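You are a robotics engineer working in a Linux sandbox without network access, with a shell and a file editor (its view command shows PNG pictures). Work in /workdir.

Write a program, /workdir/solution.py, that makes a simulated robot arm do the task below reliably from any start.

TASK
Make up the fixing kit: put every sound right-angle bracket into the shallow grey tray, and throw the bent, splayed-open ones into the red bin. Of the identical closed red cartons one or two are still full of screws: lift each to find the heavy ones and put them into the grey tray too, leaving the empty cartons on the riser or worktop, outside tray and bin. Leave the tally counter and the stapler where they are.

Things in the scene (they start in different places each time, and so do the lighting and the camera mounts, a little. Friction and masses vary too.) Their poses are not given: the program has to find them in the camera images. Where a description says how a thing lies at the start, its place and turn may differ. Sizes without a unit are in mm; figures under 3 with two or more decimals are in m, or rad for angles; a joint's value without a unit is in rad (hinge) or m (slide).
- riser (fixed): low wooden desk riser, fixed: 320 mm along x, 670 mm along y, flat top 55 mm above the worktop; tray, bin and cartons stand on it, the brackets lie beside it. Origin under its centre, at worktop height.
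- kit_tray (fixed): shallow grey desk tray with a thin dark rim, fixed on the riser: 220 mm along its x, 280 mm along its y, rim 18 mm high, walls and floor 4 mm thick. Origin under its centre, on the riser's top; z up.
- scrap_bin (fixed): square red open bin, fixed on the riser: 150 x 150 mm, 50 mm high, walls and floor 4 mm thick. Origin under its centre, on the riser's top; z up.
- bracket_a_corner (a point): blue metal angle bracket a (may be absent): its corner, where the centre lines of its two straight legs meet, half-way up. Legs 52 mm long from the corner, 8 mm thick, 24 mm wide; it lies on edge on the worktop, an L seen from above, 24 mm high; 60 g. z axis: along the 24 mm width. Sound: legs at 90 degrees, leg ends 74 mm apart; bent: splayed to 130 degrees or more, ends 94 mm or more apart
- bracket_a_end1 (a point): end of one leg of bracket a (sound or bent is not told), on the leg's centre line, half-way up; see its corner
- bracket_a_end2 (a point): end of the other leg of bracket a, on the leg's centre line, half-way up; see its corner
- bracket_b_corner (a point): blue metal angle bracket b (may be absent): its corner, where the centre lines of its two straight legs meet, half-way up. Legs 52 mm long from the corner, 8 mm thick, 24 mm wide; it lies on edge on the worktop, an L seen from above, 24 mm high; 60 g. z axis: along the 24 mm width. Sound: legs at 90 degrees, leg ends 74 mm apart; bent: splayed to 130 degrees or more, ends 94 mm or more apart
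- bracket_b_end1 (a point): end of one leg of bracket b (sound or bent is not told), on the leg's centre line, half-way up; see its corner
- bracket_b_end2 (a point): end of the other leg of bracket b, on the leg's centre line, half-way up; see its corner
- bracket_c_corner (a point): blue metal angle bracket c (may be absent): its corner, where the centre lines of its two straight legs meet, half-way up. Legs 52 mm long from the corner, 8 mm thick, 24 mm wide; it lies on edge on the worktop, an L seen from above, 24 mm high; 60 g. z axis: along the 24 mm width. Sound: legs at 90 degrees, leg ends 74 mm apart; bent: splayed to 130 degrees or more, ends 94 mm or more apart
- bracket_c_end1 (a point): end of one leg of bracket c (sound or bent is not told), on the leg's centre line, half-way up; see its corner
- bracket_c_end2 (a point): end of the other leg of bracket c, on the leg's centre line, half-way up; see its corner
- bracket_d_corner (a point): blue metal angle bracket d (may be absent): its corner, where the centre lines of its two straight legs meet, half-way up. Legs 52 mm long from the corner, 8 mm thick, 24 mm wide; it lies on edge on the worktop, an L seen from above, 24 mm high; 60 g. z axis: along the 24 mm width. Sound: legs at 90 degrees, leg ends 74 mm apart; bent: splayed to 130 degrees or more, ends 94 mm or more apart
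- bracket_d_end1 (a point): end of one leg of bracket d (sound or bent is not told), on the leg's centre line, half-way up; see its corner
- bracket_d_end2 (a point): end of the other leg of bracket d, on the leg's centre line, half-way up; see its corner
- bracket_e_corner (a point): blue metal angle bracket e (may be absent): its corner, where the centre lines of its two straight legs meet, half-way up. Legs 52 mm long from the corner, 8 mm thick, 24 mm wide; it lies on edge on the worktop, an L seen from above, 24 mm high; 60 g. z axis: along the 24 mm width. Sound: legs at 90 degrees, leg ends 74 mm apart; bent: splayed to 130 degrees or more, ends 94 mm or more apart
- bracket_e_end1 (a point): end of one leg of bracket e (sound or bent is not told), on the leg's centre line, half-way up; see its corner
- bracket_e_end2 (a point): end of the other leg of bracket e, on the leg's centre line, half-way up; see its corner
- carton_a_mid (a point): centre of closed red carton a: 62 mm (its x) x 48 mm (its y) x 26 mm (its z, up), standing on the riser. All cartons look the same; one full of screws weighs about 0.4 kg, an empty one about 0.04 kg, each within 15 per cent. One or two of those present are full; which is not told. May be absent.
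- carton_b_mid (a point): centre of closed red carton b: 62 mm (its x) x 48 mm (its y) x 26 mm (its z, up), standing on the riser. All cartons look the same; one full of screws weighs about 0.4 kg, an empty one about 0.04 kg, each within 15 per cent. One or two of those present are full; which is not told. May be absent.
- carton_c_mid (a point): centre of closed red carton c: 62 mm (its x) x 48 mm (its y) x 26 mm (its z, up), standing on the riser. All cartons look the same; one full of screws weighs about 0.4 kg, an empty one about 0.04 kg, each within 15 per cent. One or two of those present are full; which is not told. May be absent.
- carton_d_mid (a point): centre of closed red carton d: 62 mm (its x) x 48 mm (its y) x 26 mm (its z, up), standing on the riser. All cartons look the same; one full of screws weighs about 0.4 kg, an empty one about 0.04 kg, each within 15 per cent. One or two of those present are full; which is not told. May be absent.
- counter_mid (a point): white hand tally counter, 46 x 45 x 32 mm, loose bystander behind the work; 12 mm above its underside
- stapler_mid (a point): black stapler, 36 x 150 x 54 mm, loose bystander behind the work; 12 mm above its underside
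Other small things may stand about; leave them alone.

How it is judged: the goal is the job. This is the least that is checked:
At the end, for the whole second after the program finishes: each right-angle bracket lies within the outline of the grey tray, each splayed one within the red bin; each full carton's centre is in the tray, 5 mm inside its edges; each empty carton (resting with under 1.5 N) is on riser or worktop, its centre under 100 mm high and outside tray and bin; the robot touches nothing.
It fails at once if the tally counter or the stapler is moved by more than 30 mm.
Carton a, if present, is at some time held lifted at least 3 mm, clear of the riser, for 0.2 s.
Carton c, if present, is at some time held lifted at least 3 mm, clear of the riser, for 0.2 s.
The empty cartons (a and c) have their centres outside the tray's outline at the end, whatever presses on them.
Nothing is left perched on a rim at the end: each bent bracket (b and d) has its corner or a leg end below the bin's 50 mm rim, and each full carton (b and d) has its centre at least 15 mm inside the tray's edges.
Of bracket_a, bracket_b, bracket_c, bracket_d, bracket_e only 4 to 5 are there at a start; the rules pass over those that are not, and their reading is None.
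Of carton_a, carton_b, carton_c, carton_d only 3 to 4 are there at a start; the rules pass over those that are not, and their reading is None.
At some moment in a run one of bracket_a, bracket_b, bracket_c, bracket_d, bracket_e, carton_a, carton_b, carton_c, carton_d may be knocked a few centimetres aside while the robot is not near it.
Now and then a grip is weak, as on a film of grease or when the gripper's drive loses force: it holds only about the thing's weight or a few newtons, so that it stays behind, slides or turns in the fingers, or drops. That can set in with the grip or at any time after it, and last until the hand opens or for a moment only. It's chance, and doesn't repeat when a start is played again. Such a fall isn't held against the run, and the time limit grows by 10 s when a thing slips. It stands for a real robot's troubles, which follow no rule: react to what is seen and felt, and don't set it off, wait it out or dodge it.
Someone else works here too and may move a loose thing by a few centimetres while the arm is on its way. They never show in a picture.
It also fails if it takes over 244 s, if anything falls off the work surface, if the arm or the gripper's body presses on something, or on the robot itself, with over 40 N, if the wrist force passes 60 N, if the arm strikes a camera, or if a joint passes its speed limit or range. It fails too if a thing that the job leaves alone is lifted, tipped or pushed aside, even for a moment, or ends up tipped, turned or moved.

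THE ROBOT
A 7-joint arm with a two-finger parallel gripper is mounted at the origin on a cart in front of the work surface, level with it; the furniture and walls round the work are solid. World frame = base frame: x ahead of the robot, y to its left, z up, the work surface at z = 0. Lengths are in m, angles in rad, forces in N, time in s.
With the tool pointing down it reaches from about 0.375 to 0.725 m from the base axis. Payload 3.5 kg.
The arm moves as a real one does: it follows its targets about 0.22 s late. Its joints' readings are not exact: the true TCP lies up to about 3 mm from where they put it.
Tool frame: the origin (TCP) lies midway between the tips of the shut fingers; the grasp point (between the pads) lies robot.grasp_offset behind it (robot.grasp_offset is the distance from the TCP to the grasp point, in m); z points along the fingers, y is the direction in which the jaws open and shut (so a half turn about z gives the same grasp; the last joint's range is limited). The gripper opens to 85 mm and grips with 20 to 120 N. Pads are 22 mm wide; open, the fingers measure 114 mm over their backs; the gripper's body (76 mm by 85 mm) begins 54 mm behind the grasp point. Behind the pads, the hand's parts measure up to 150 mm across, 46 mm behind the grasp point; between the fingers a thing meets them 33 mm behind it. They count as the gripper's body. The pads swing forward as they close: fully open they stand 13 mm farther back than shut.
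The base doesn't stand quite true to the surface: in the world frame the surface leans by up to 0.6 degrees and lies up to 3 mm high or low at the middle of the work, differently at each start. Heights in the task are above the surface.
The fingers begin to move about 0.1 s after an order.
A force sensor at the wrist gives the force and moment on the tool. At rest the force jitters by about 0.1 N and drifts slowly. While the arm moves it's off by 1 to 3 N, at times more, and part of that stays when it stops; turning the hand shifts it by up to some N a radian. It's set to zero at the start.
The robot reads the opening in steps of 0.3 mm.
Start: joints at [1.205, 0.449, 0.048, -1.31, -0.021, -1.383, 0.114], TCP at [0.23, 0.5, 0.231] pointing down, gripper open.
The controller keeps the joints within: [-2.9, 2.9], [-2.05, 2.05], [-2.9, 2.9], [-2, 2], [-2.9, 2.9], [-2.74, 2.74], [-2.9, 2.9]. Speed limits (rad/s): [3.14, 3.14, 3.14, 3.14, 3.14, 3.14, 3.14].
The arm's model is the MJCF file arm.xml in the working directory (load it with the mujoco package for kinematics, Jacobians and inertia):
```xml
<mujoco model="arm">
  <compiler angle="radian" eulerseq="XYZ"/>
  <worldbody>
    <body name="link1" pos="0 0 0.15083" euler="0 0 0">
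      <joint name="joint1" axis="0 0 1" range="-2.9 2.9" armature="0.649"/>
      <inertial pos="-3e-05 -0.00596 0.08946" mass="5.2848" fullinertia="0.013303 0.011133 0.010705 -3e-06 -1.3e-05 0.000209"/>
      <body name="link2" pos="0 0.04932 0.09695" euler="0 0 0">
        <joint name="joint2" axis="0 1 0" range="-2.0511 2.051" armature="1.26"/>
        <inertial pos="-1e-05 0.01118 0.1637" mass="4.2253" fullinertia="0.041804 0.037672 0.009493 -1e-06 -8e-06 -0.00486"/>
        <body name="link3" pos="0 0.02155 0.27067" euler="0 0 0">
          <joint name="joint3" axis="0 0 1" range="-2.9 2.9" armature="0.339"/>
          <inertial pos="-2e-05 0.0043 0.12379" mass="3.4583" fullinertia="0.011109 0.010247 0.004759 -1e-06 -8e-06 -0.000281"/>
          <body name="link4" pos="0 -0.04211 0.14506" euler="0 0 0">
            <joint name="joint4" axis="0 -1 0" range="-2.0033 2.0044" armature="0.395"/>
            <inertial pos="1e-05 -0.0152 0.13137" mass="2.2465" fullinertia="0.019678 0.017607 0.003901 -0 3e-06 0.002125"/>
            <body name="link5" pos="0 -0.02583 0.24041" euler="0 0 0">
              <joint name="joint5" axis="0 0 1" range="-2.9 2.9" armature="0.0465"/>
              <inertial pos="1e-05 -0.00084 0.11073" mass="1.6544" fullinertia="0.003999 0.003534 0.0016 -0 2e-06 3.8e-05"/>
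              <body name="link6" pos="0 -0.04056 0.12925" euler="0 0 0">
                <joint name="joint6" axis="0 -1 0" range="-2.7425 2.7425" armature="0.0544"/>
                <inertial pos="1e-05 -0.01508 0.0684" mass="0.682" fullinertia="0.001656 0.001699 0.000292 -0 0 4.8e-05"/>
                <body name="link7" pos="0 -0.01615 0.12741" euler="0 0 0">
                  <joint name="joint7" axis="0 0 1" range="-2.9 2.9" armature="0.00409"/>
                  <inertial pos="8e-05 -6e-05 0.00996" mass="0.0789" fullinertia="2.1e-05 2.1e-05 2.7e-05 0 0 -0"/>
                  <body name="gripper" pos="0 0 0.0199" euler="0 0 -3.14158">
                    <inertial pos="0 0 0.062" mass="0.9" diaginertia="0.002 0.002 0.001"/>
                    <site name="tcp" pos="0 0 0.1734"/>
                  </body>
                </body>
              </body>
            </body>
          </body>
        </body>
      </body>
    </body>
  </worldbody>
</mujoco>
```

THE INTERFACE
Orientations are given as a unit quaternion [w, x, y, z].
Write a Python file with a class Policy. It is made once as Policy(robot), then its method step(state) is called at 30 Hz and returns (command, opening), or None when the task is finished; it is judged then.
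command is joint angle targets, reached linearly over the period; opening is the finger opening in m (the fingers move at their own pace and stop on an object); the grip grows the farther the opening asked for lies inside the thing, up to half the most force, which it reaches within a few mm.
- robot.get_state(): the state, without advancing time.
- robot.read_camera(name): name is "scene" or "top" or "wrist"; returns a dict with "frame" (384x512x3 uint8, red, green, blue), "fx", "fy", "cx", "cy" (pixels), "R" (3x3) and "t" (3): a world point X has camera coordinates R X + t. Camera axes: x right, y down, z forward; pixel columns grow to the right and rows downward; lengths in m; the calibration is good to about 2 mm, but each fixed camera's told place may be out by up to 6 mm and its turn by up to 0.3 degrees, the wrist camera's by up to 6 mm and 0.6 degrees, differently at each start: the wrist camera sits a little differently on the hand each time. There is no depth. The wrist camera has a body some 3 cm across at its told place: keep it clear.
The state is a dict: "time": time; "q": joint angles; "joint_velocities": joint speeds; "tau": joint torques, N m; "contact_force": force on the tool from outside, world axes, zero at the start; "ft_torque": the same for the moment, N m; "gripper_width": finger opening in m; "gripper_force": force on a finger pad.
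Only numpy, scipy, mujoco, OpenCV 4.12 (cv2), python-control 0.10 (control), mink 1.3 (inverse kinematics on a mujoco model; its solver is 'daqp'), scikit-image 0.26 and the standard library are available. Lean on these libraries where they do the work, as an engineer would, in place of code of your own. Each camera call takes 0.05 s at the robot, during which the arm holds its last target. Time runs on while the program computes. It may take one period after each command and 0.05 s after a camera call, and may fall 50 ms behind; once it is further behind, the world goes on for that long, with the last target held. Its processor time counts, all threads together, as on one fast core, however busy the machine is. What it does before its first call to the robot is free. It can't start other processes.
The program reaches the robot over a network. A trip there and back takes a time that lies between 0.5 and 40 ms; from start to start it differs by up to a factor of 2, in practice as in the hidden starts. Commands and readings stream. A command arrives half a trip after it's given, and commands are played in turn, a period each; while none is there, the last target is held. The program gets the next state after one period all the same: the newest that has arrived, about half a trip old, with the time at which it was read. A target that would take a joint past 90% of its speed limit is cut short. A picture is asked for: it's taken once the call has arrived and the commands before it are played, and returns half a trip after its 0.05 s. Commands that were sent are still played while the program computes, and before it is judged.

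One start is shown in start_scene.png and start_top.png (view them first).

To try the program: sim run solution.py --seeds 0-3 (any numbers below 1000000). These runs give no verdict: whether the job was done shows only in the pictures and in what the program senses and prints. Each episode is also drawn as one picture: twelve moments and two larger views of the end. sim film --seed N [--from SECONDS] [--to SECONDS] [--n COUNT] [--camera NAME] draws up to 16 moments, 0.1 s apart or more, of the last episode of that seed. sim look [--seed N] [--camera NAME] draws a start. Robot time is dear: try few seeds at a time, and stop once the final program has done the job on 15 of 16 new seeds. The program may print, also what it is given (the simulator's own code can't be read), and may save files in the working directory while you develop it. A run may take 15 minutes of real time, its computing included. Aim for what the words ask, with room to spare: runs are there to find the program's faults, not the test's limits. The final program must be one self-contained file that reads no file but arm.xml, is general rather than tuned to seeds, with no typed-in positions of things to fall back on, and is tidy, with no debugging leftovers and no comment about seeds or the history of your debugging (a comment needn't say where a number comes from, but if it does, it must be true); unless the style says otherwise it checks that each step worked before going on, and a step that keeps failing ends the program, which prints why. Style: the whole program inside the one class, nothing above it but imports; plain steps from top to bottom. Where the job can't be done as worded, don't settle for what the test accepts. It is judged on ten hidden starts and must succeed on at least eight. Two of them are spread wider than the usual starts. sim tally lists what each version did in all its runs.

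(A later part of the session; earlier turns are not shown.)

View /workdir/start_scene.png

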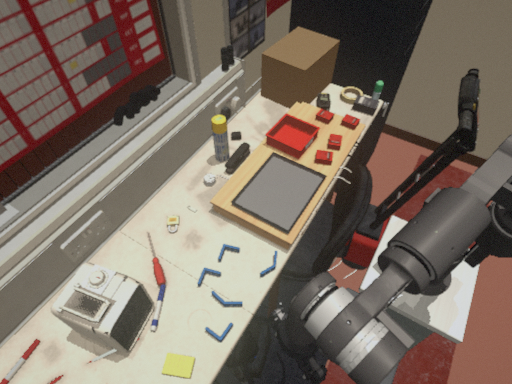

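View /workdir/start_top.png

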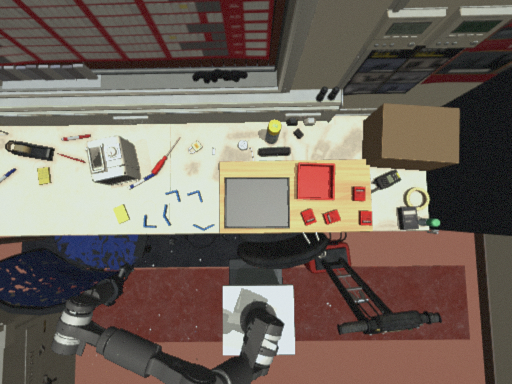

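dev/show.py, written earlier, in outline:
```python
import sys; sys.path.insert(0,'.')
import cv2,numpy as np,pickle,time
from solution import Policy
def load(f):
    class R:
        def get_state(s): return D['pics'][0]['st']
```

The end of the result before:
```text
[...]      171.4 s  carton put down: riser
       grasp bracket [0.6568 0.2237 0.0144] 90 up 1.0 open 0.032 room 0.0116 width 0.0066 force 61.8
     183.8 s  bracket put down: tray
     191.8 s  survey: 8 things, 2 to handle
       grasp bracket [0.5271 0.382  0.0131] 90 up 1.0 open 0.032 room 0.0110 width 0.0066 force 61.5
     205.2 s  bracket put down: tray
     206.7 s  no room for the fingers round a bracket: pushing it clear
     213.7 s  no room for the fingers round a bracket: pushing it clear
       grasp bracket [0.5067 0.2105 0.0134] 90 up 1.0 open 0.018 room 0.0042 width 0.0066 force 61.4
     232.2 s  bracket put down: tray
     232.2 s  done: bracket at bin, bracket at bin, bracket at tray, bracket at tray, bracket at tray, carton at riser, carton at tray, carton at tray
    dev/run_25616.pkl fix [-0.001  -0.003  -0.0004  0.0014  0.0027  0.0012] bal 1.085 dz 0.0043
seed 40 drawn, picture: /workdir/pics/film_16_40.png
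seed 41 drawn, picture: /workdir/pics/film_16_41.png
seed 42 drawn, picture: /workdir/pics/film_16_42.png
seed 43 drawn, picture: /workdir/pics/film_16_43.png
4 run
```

```bash
cd /workdir; python dev/show.py dev/run_71635.pkl 28 100; cp dev/m.png dev/a.png; python dev/show.py dev/run_04463.pkl 70 107 all; cp dev/m.png dev/b.png;  python dev/show.py dev/run_38268.pkl 27 90 ; cp dev/m.png dev/c.png
```

View /workdir/dev/a.png

View /workdir/dev/b.png

View /workdir/dev/c.png

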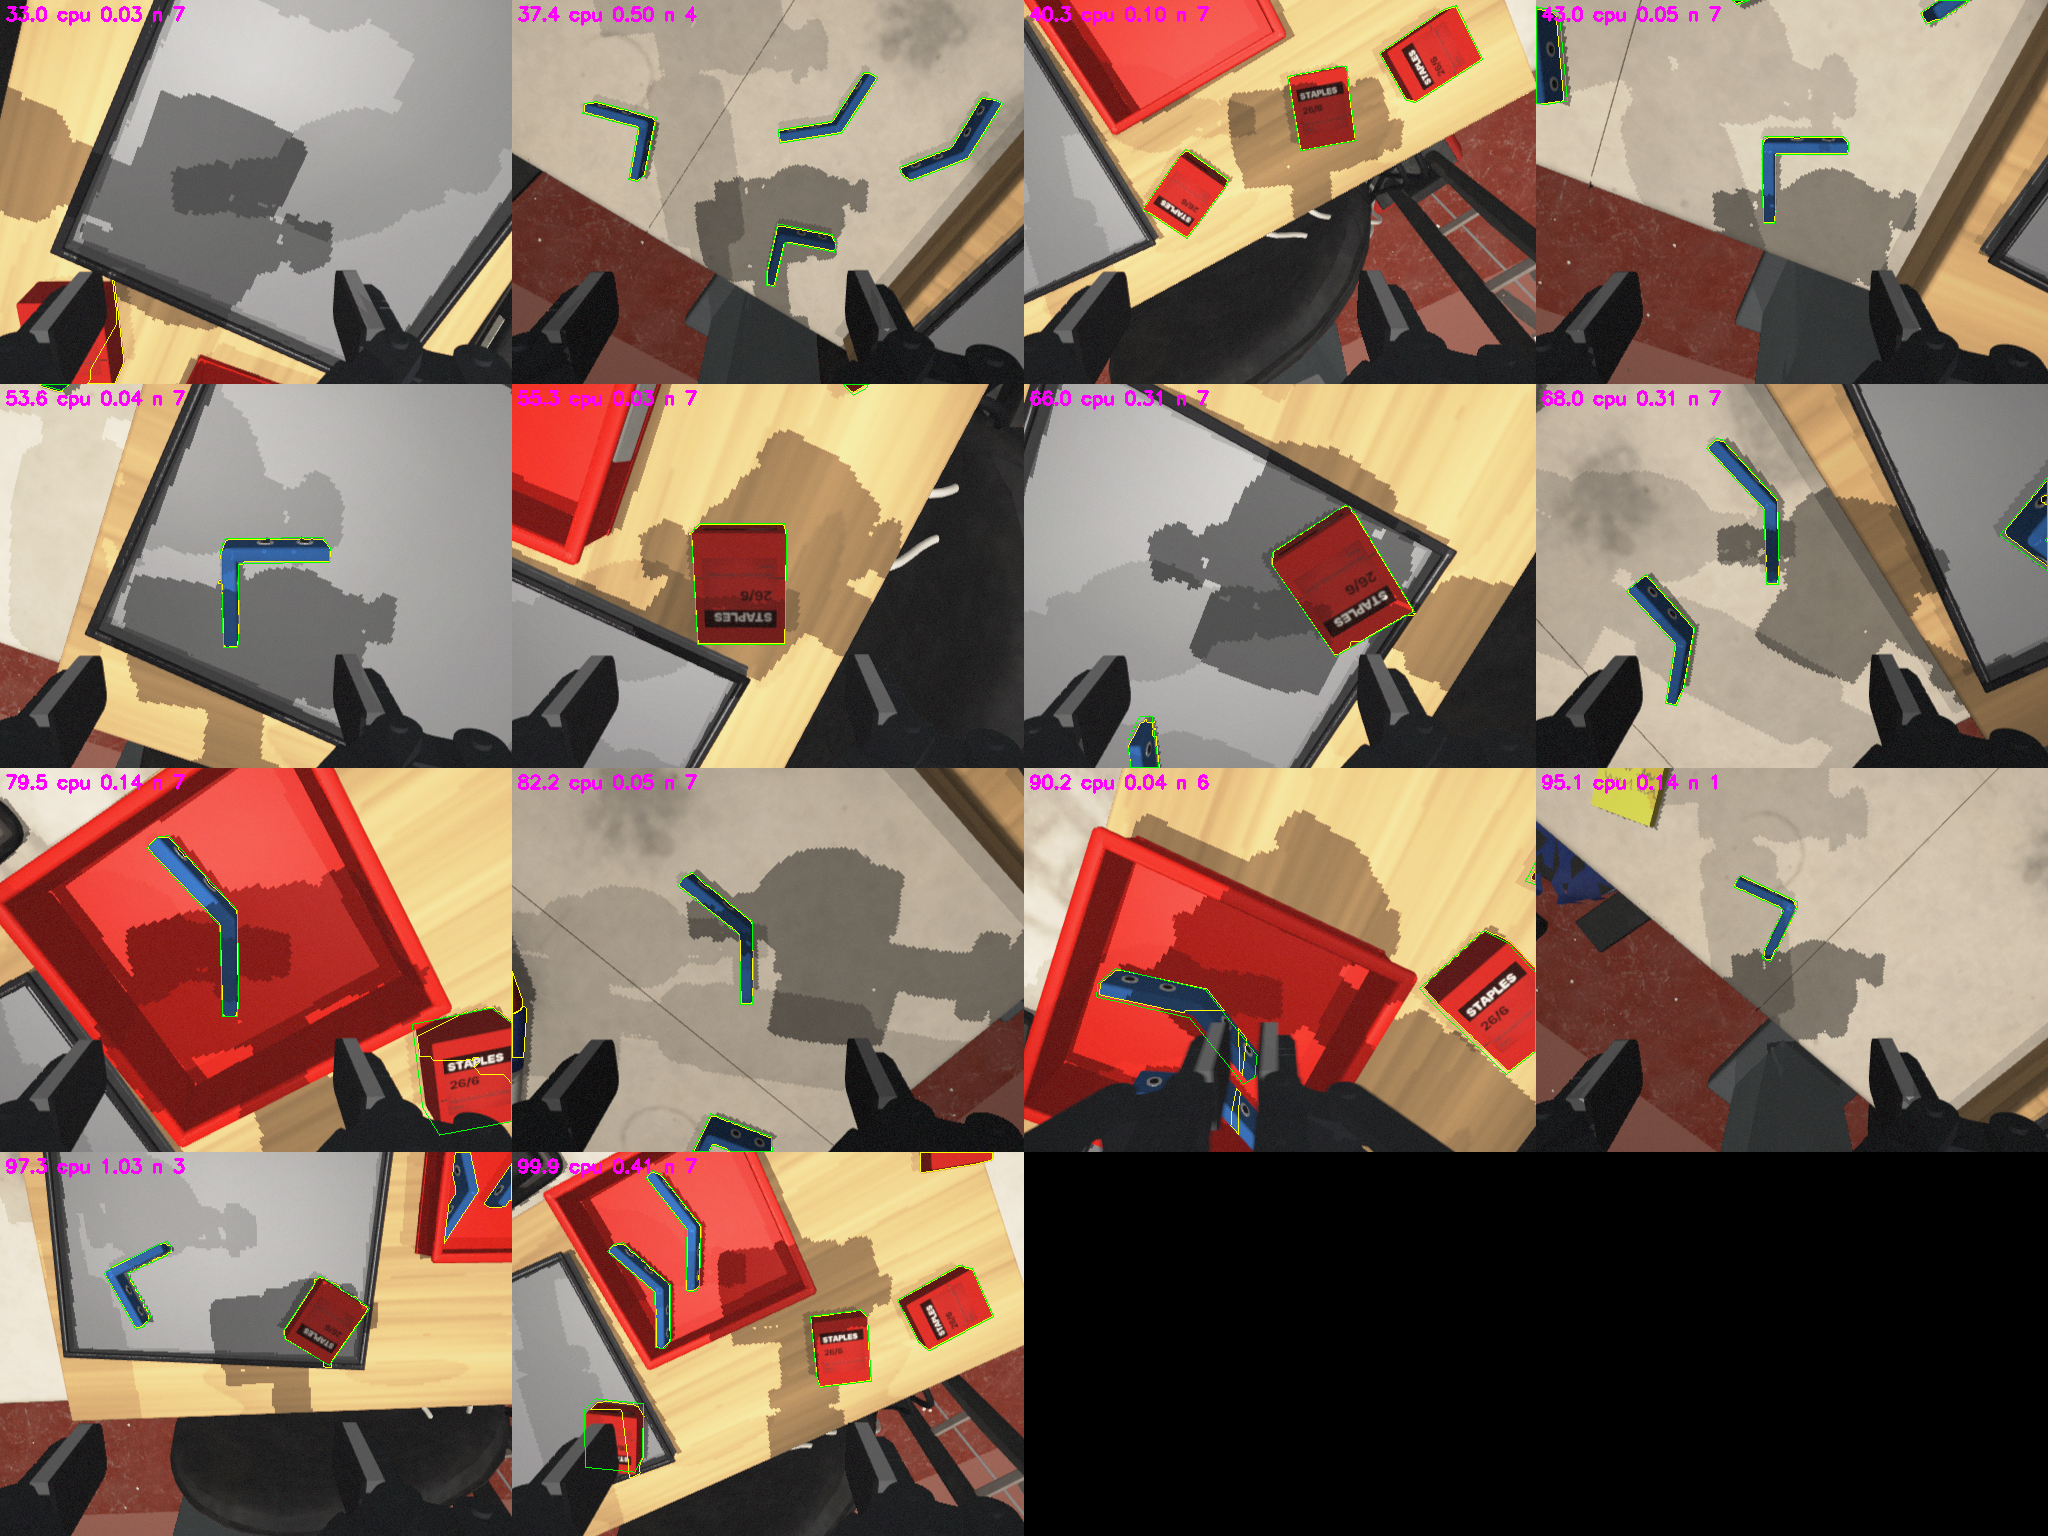

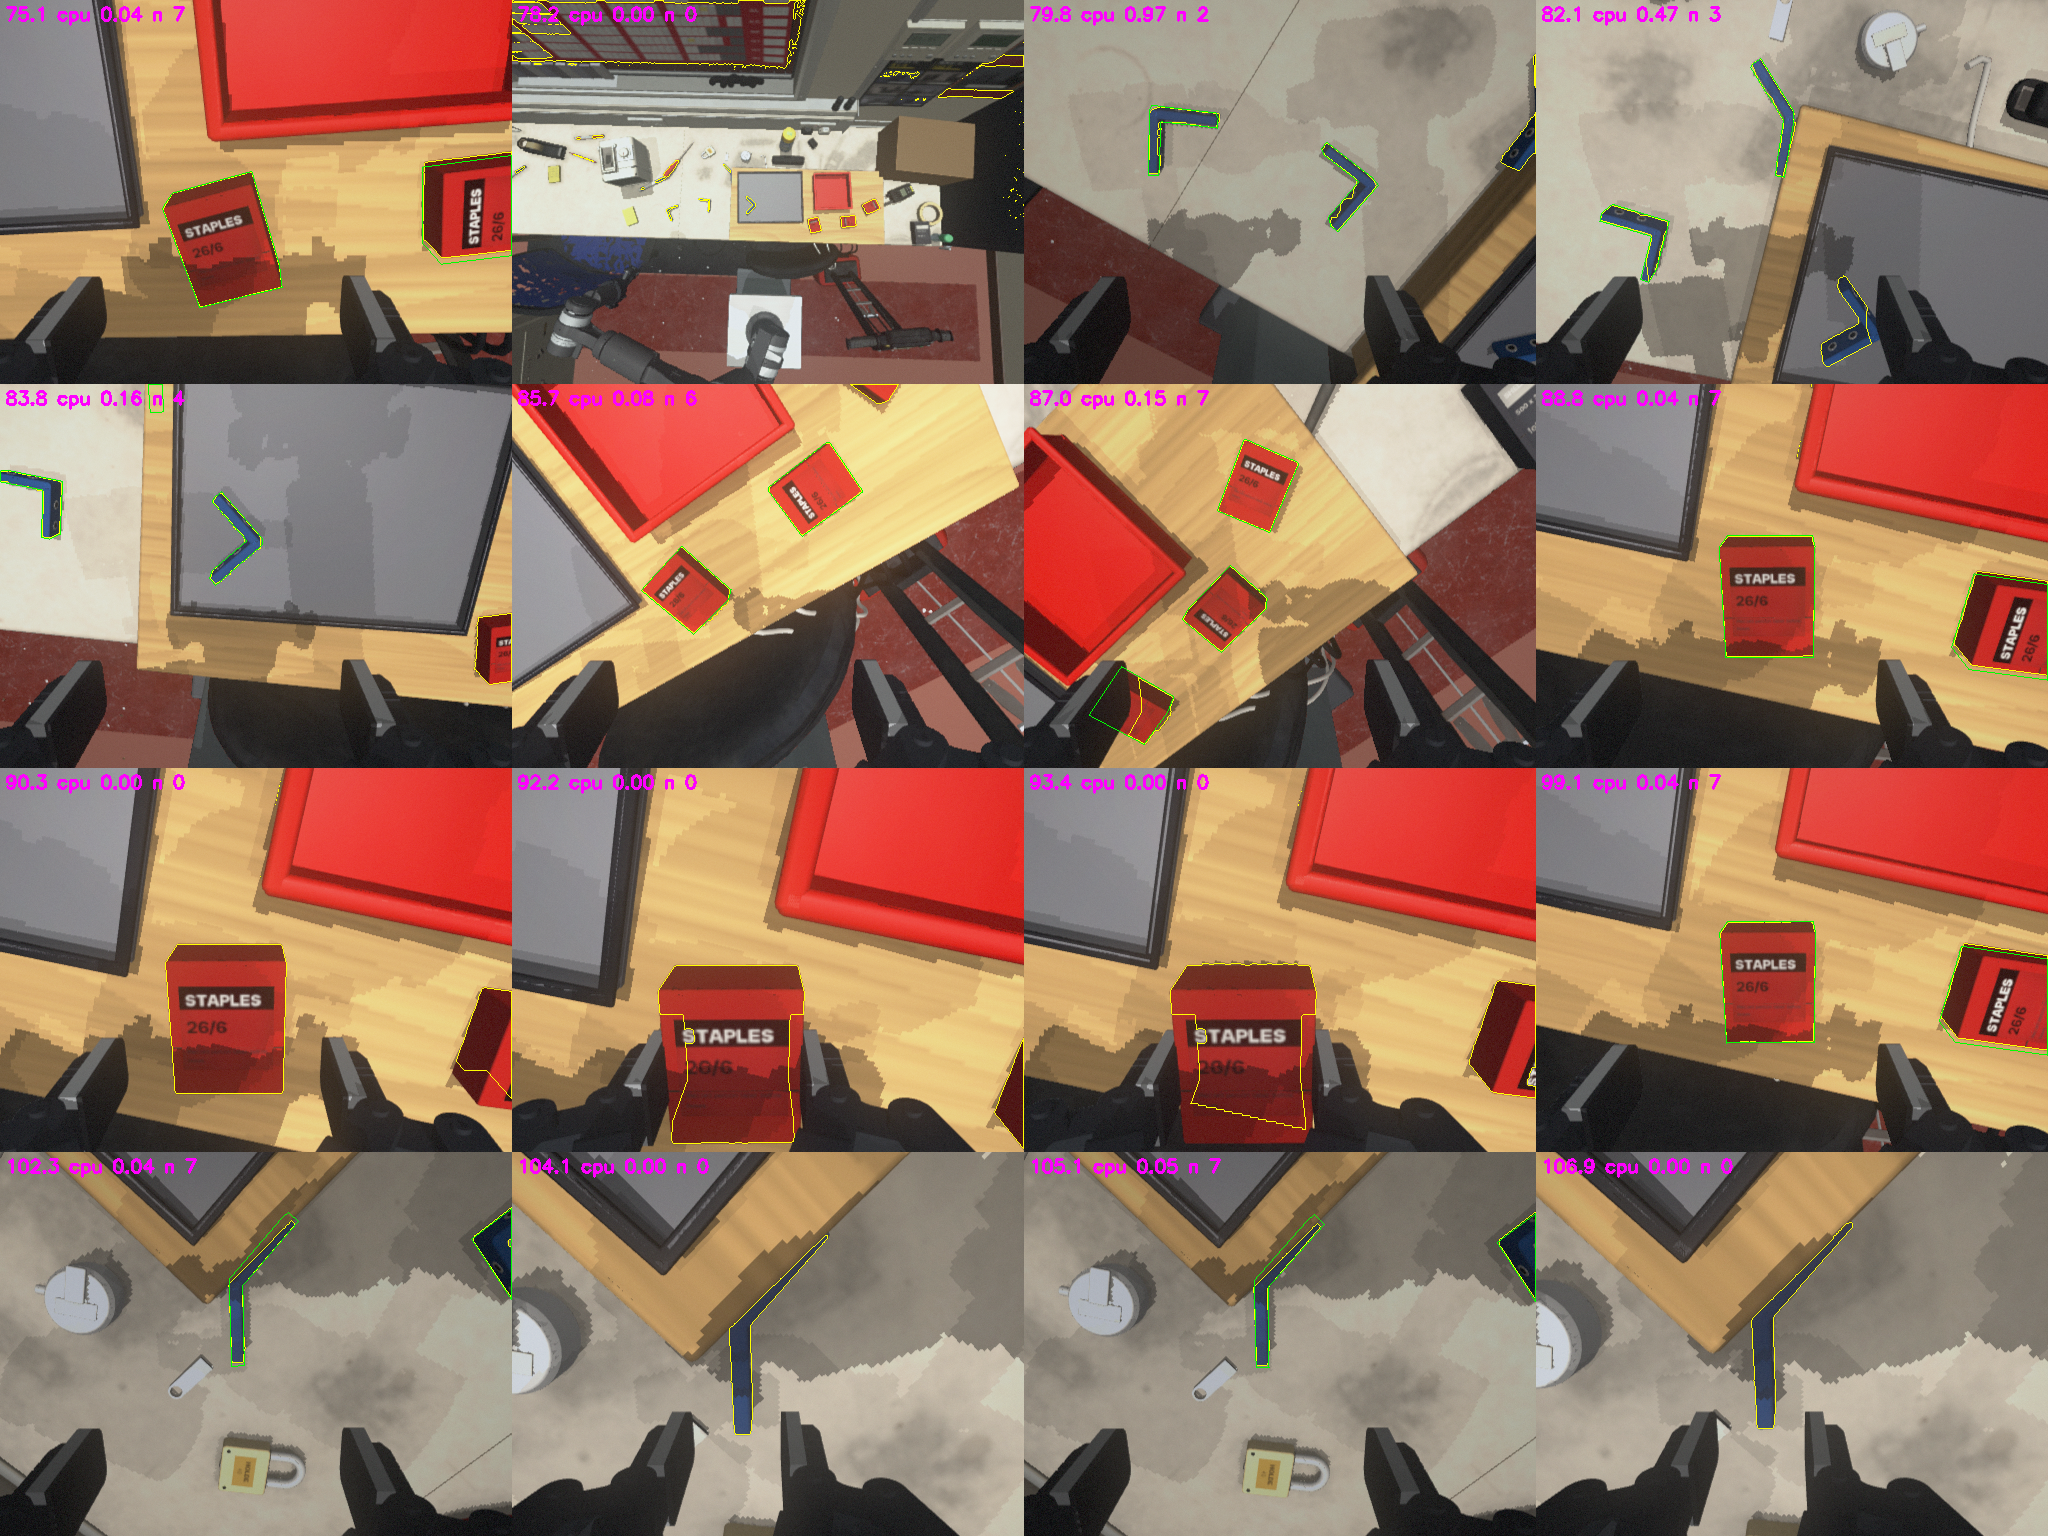

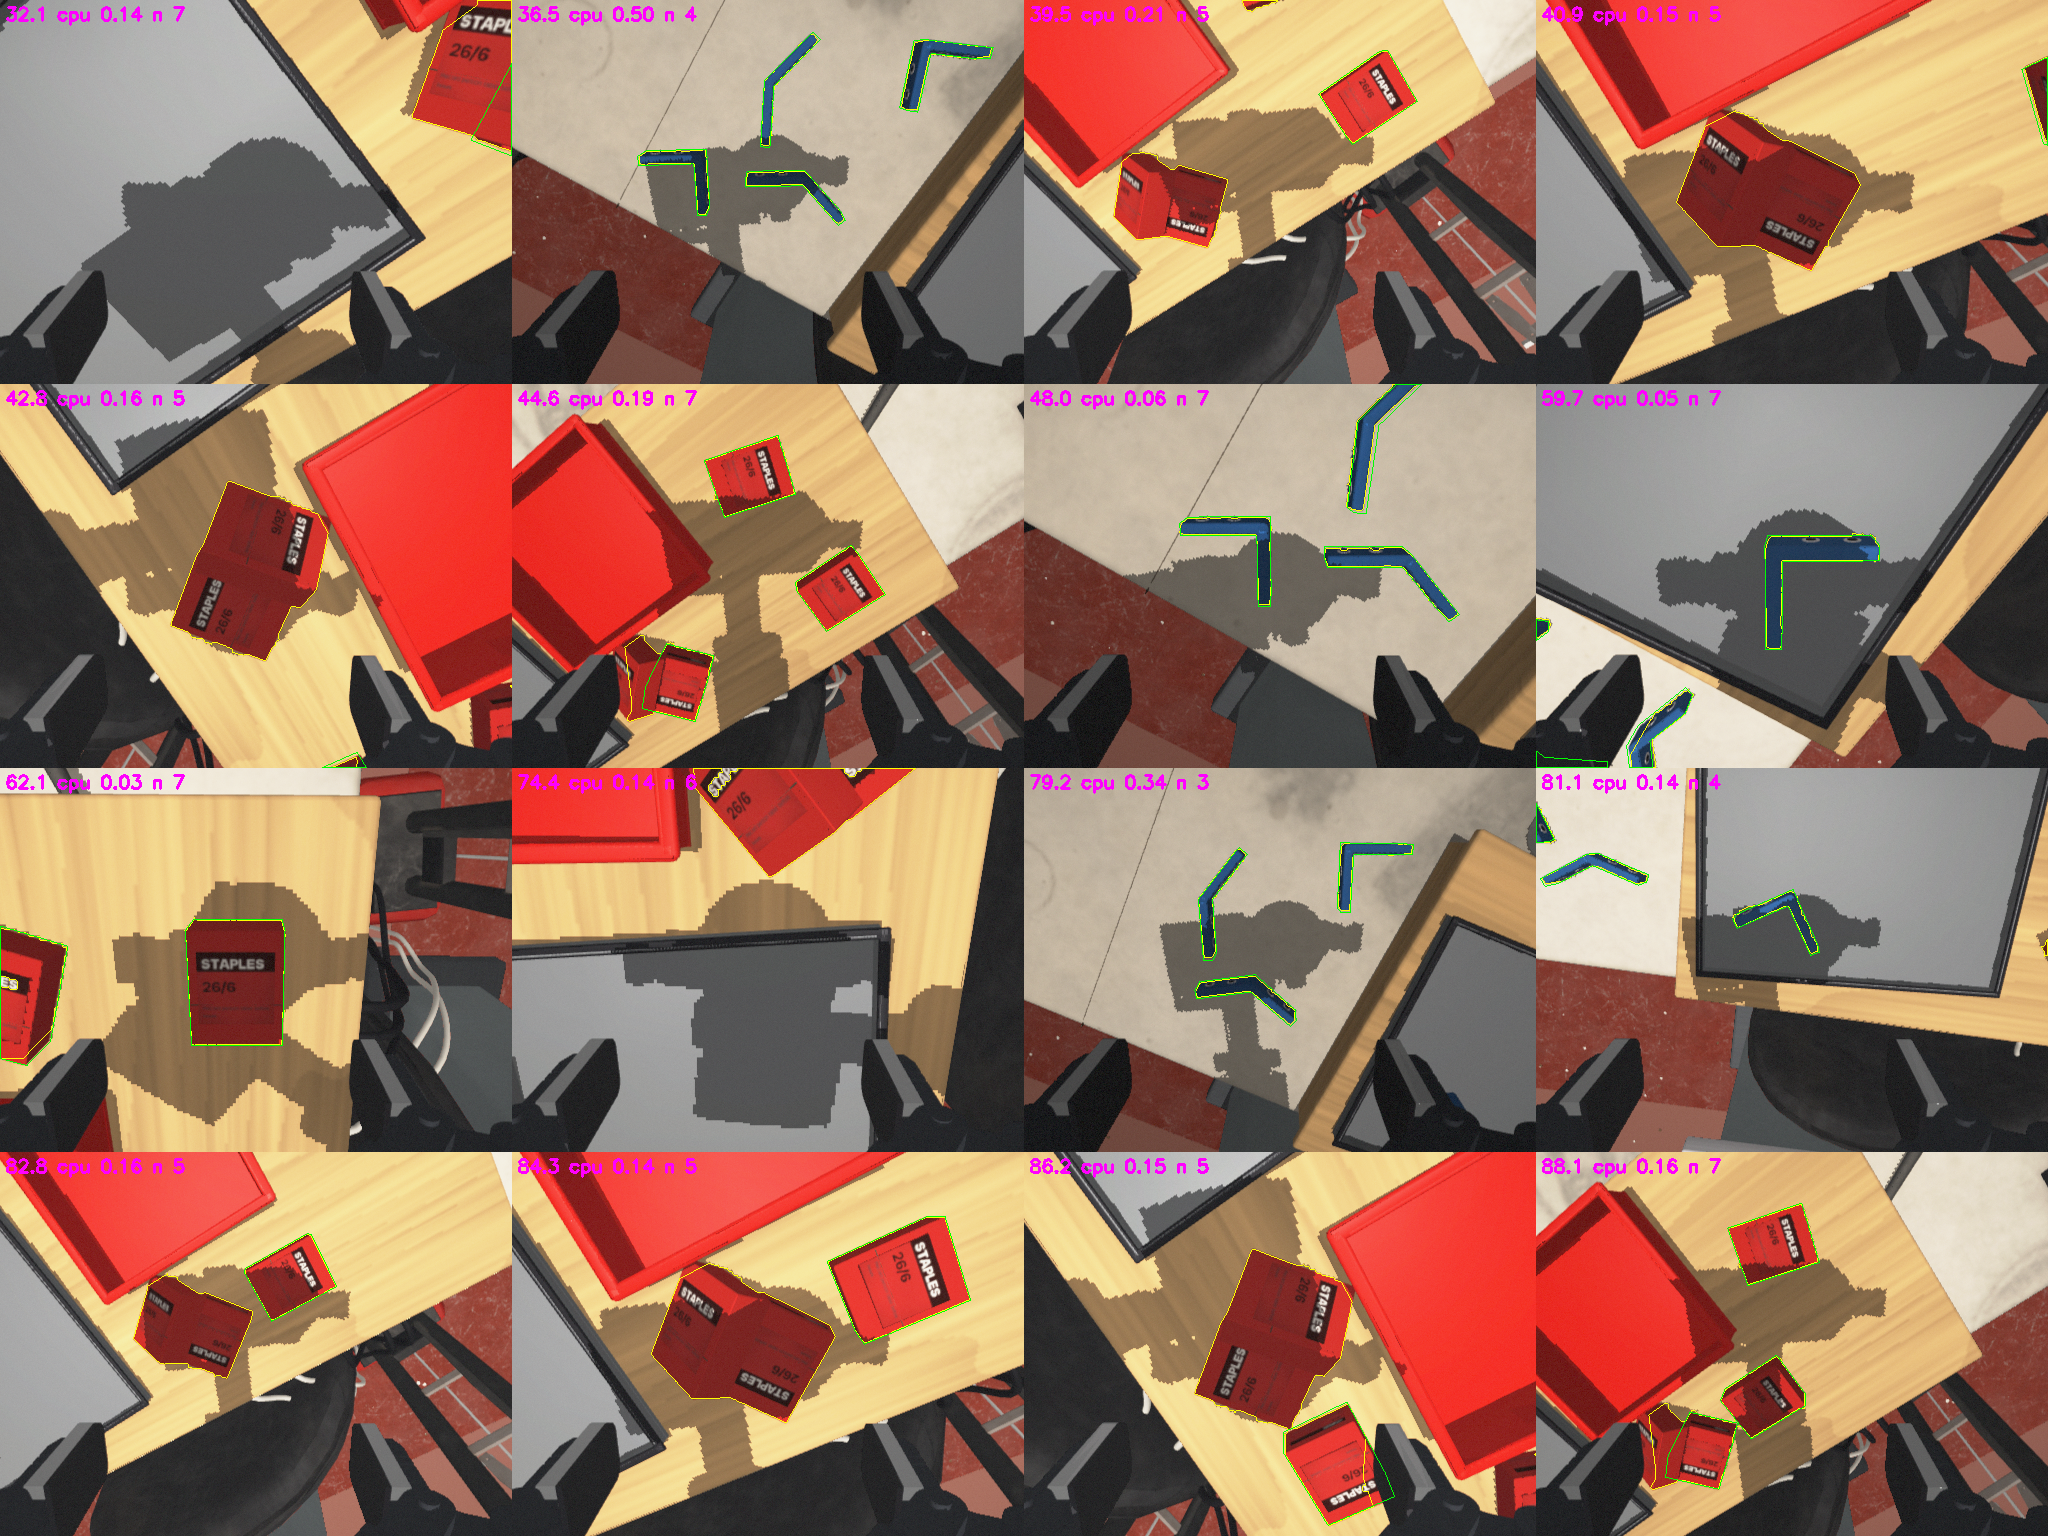

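```bash
cd /workdir; cat > dev/t.py <<'E'
from show import *
for f,a,b in (('71635',45.5,52.5),('38268',94.3,96.2),('04463',59,61.5),('25616',155.3,157.5),('15409',26.4,28.2)):
    D,r,s=load(f'dev/run_{f}.pkl');print(f)
    print('  '.join('%.1f z%.0f w%.1f F%.0f fz%.1f|'%(l['time'],l['cmd'][2]*1e3,l['gripper_width']*1e3,l['gripper_force'],l['contact_force'][2]) for l in [l for l in D['log'] if a<l['time']<b][::8 if b-a>5 else 3]))
import mujoco
m=mujoco.MjModel.from_xml_path('arm.xml');d=mujoco.MjData(m);mujoco.mj_kinematics(m,d);print(d.xpos,d.site_xpos)
E
python dev/t.py
```

```text
71635
45.5 z16 w31.9 F0 fz0.1|  45.8 z8 w31.9 F0 fz0.1|  46.0 z6 w31.9 F0 fz-0.3|  46.3 z6 w31.9 F0 fz0.1|  46.6 z6 w6.6 F62 fz6.9|  46.9 z10 w7.2 F30 fz-0.2|  47.2 z31 w7.2 F29 fz-0.9|  47.4 z46 w7.2 F29 fz-1.3|  47.7 z46 w7.2 F29 fz-0.6|  48.1 z59 w7.2 F29 fz-1.1|  48.4 z106 w7.2 F29 fz-1.9|  48.7 z107 w7.2 F29 fz0.1|  48.9 z107 w7.2 F29 fz-1.4|  49.2 z107 w7.2 F29 fz1.2|  49.5 z107 w7.2 F29 fz0.1|  49.7 z103 w7.2 F29 fz-0.9|  50.0 z103 w7.2 F29 fz-0.6|  50.3 z98 w7.2 F29 fz-0.4|  50.5 z90 w7.2 F29 fz-0.5|  50.8 z83 w7.2 F29 fz-0.6|  51.1 z75 w7.2 F29 fz-0.4|  51.3 z68 w7.2 F29 fz-0.0|  51.6 z62 w7.2 F29 fz-0.9|  51.9 z62 w7.2 F30 fz2.7|  52.1 z62 w21.7 F0 fz0.1|  52.4 z74 w22.0 F0 fz0.0|
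38268
94.3 z7 w31.9 F0 fz-0.1|  94.4 z7 w31.9 F0 fz-0.2|  94.5 z7 w25.0 F0 fz-0.1|  94.6 z7 w9.9 F0 fz-0.2|  94.7 z7 w6.3 F63 fz6.8|  94.9 z7 w6.3 F63 fz5.9|  95.0 z9 w7.9 F3 fz-0.2|  95.1 z15 w7.9 F1 fz-0.2|  95.2 z22 w7.9 F1 fz0.0|  95.3 z31 w7.9 F1 fz-0.3|  95.4 z39 w7.9 F1 fz0.1|  95.5 z45 w1.3 F0 fz-0.3|  95.6 z48 w0.0 F0 fz-0.5|  95.7 z62 w0.0 F0 fz-0.9|  95.8 z88 w0.0 F0 fz-1.2|  95.9 z115 w0.0 F0 fz0.3|  96.0 z134 w0.0 F0 fz-0.3|  96.1 z140 w0.0 F0 fz0.7|  96.2 z140 w0.0 F0 fz0.7|
04463
59.0 z63 w72.1 F0 fz0.2|  59.1 z63 w72.1 F0 fz-0.1|  59.2 z63 w72.1 F0 fz0.1|  59.3 z63 w68.4 F0 fz0.1|  59.4 z63 w54.0 F0 fz0.1|  59.5 z63 w46.4 F62 fz6.0|  59.7 z63 w46.4 F62 fz1.5|  59.8 z64 w47.7 F11 fz-0.4|  59.9 z69 w47.7 F10 fz-0.8|  60.0 z76 w47.7 F10 fz0.2|  60.1 z85 w47.7 F9 fz-1.9|  60.2 z93 w47.7 F6 fz-0.4|  60.3 z99 w40.5 F0 fz0.1|  60.4 z99 w24.7 F0 fz0.5|  60.5 z99 w8.6 F0 fz-0.2|  60.6 z99 w0.0 F0 fz-0.3|  60.7 z99 w0.0 F0 fz0.1|  60.8 z98 w0.0 F0 fz0.2|  60.9 z95 w0.0 F0 fz0.0|  61.0 z92 w0.0 F0 fz-0.1|  61.1 z89 w0.0 F0 fz0.7|  61.2 z86 w0.0 F0 fz0.1|  61.3 z84 w0.0 F0 fz-0.1|  61.4 z81 w0.0 F0 fz0.2|  61.5 z78 w0.0 F0 fz0.0|
25616
155.3 z66 w78.0 F0 fz-0.3|  155.4 z66 w78.0 F0 fz-0.2|  155.5 z66 w78.0 F0 fz-0.3|  155.6 z66 w78.0 F0 fz-0.0|  155.7 z66 w75.7 F0 fz-0.1|  155.8 z66 w61.9 F5 fz4.3|  155.9 z66 w60.2 F63 fz12.1|  156.1 z66 w60.2 F67 fz0.1|  156.2 z69 w61.9 F3 fz-0.4|  156.3 z74 w61.9 F3 fz-0.2|  156.4 z82 w61.9 F3 fz-1.1|  156.5 z91 w61.9 F2 fz-0.6|  156.6 z99 w61.2 F0 fz-0.0|  156.7 z103 w46.1 F0 fz-0.3|  156.8 z103 w30.6 F0 fz0.1|  156.9 z103 w14.5 F0 fz-0.2|  157.0 z103 w0.3 F0 fz-0.1|  157.1 z103 w0.0 F0 fz-0.3|  157.2 z100 w0.0 F0 fz-0.1|  157.3 z97 w0.0 F0 fz-0.4|  157.4 z94 w0.0 F0 fz0.1|  157.5 z91 w0.0 F0 fz0.2|
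15409
26.4 z2 w31.9 F0 fz0.0|  26.5 z2 w31.9 F0 fz0.2|  26.6 z2 w31.9 F0 fz0.1|  26.7 z2 w31.9 F0 fz0.0|  26.8 z2 w18.8 F0 fz-0.1|  26.9 z2 w6.6 F61 fz0.8|  27.0 z2 w6.6 F62 fz5.4|  27.2 z2 w7.6 F23 fz2.2|  27.3 z5 w7.9 F3 fz-0.2|  27.4 z12 w7.9 F3 fz-0.2|  27.5 z20 w7.9 F3 fz-1.0|  27.6 z29 w7.9 F2 fz-1.6|  27.7 z36 w7.9 F2 fz-0.2|  27.8 z39 w0.0 F0 fz0.9|  27.9 z45 w0.0 F0 fz0.8|  28.0 z63 w0.0 F0 fz-0.7|  28.1 z90 w0.0 F0 fz0.4|  28.2 z116 w0.0 F0 fz-0.4|
[[ 0.       0.       0.     ]
 [ 0.       0.       0.15083]
 [ 0.       0.04932  0.24778]
 [ 0.       0.07087  0.51845]
 [ 0.       0.02876  0.66351]
 [ 0.       0.00293  0.90392]
 [ 0.      -0.03763  1.03317]
 [ 0.      -0.05378  1.16058]
 [ 0.      -0.05378  1.18048]] [[ 0.      -0.05378  1.35388]]
```

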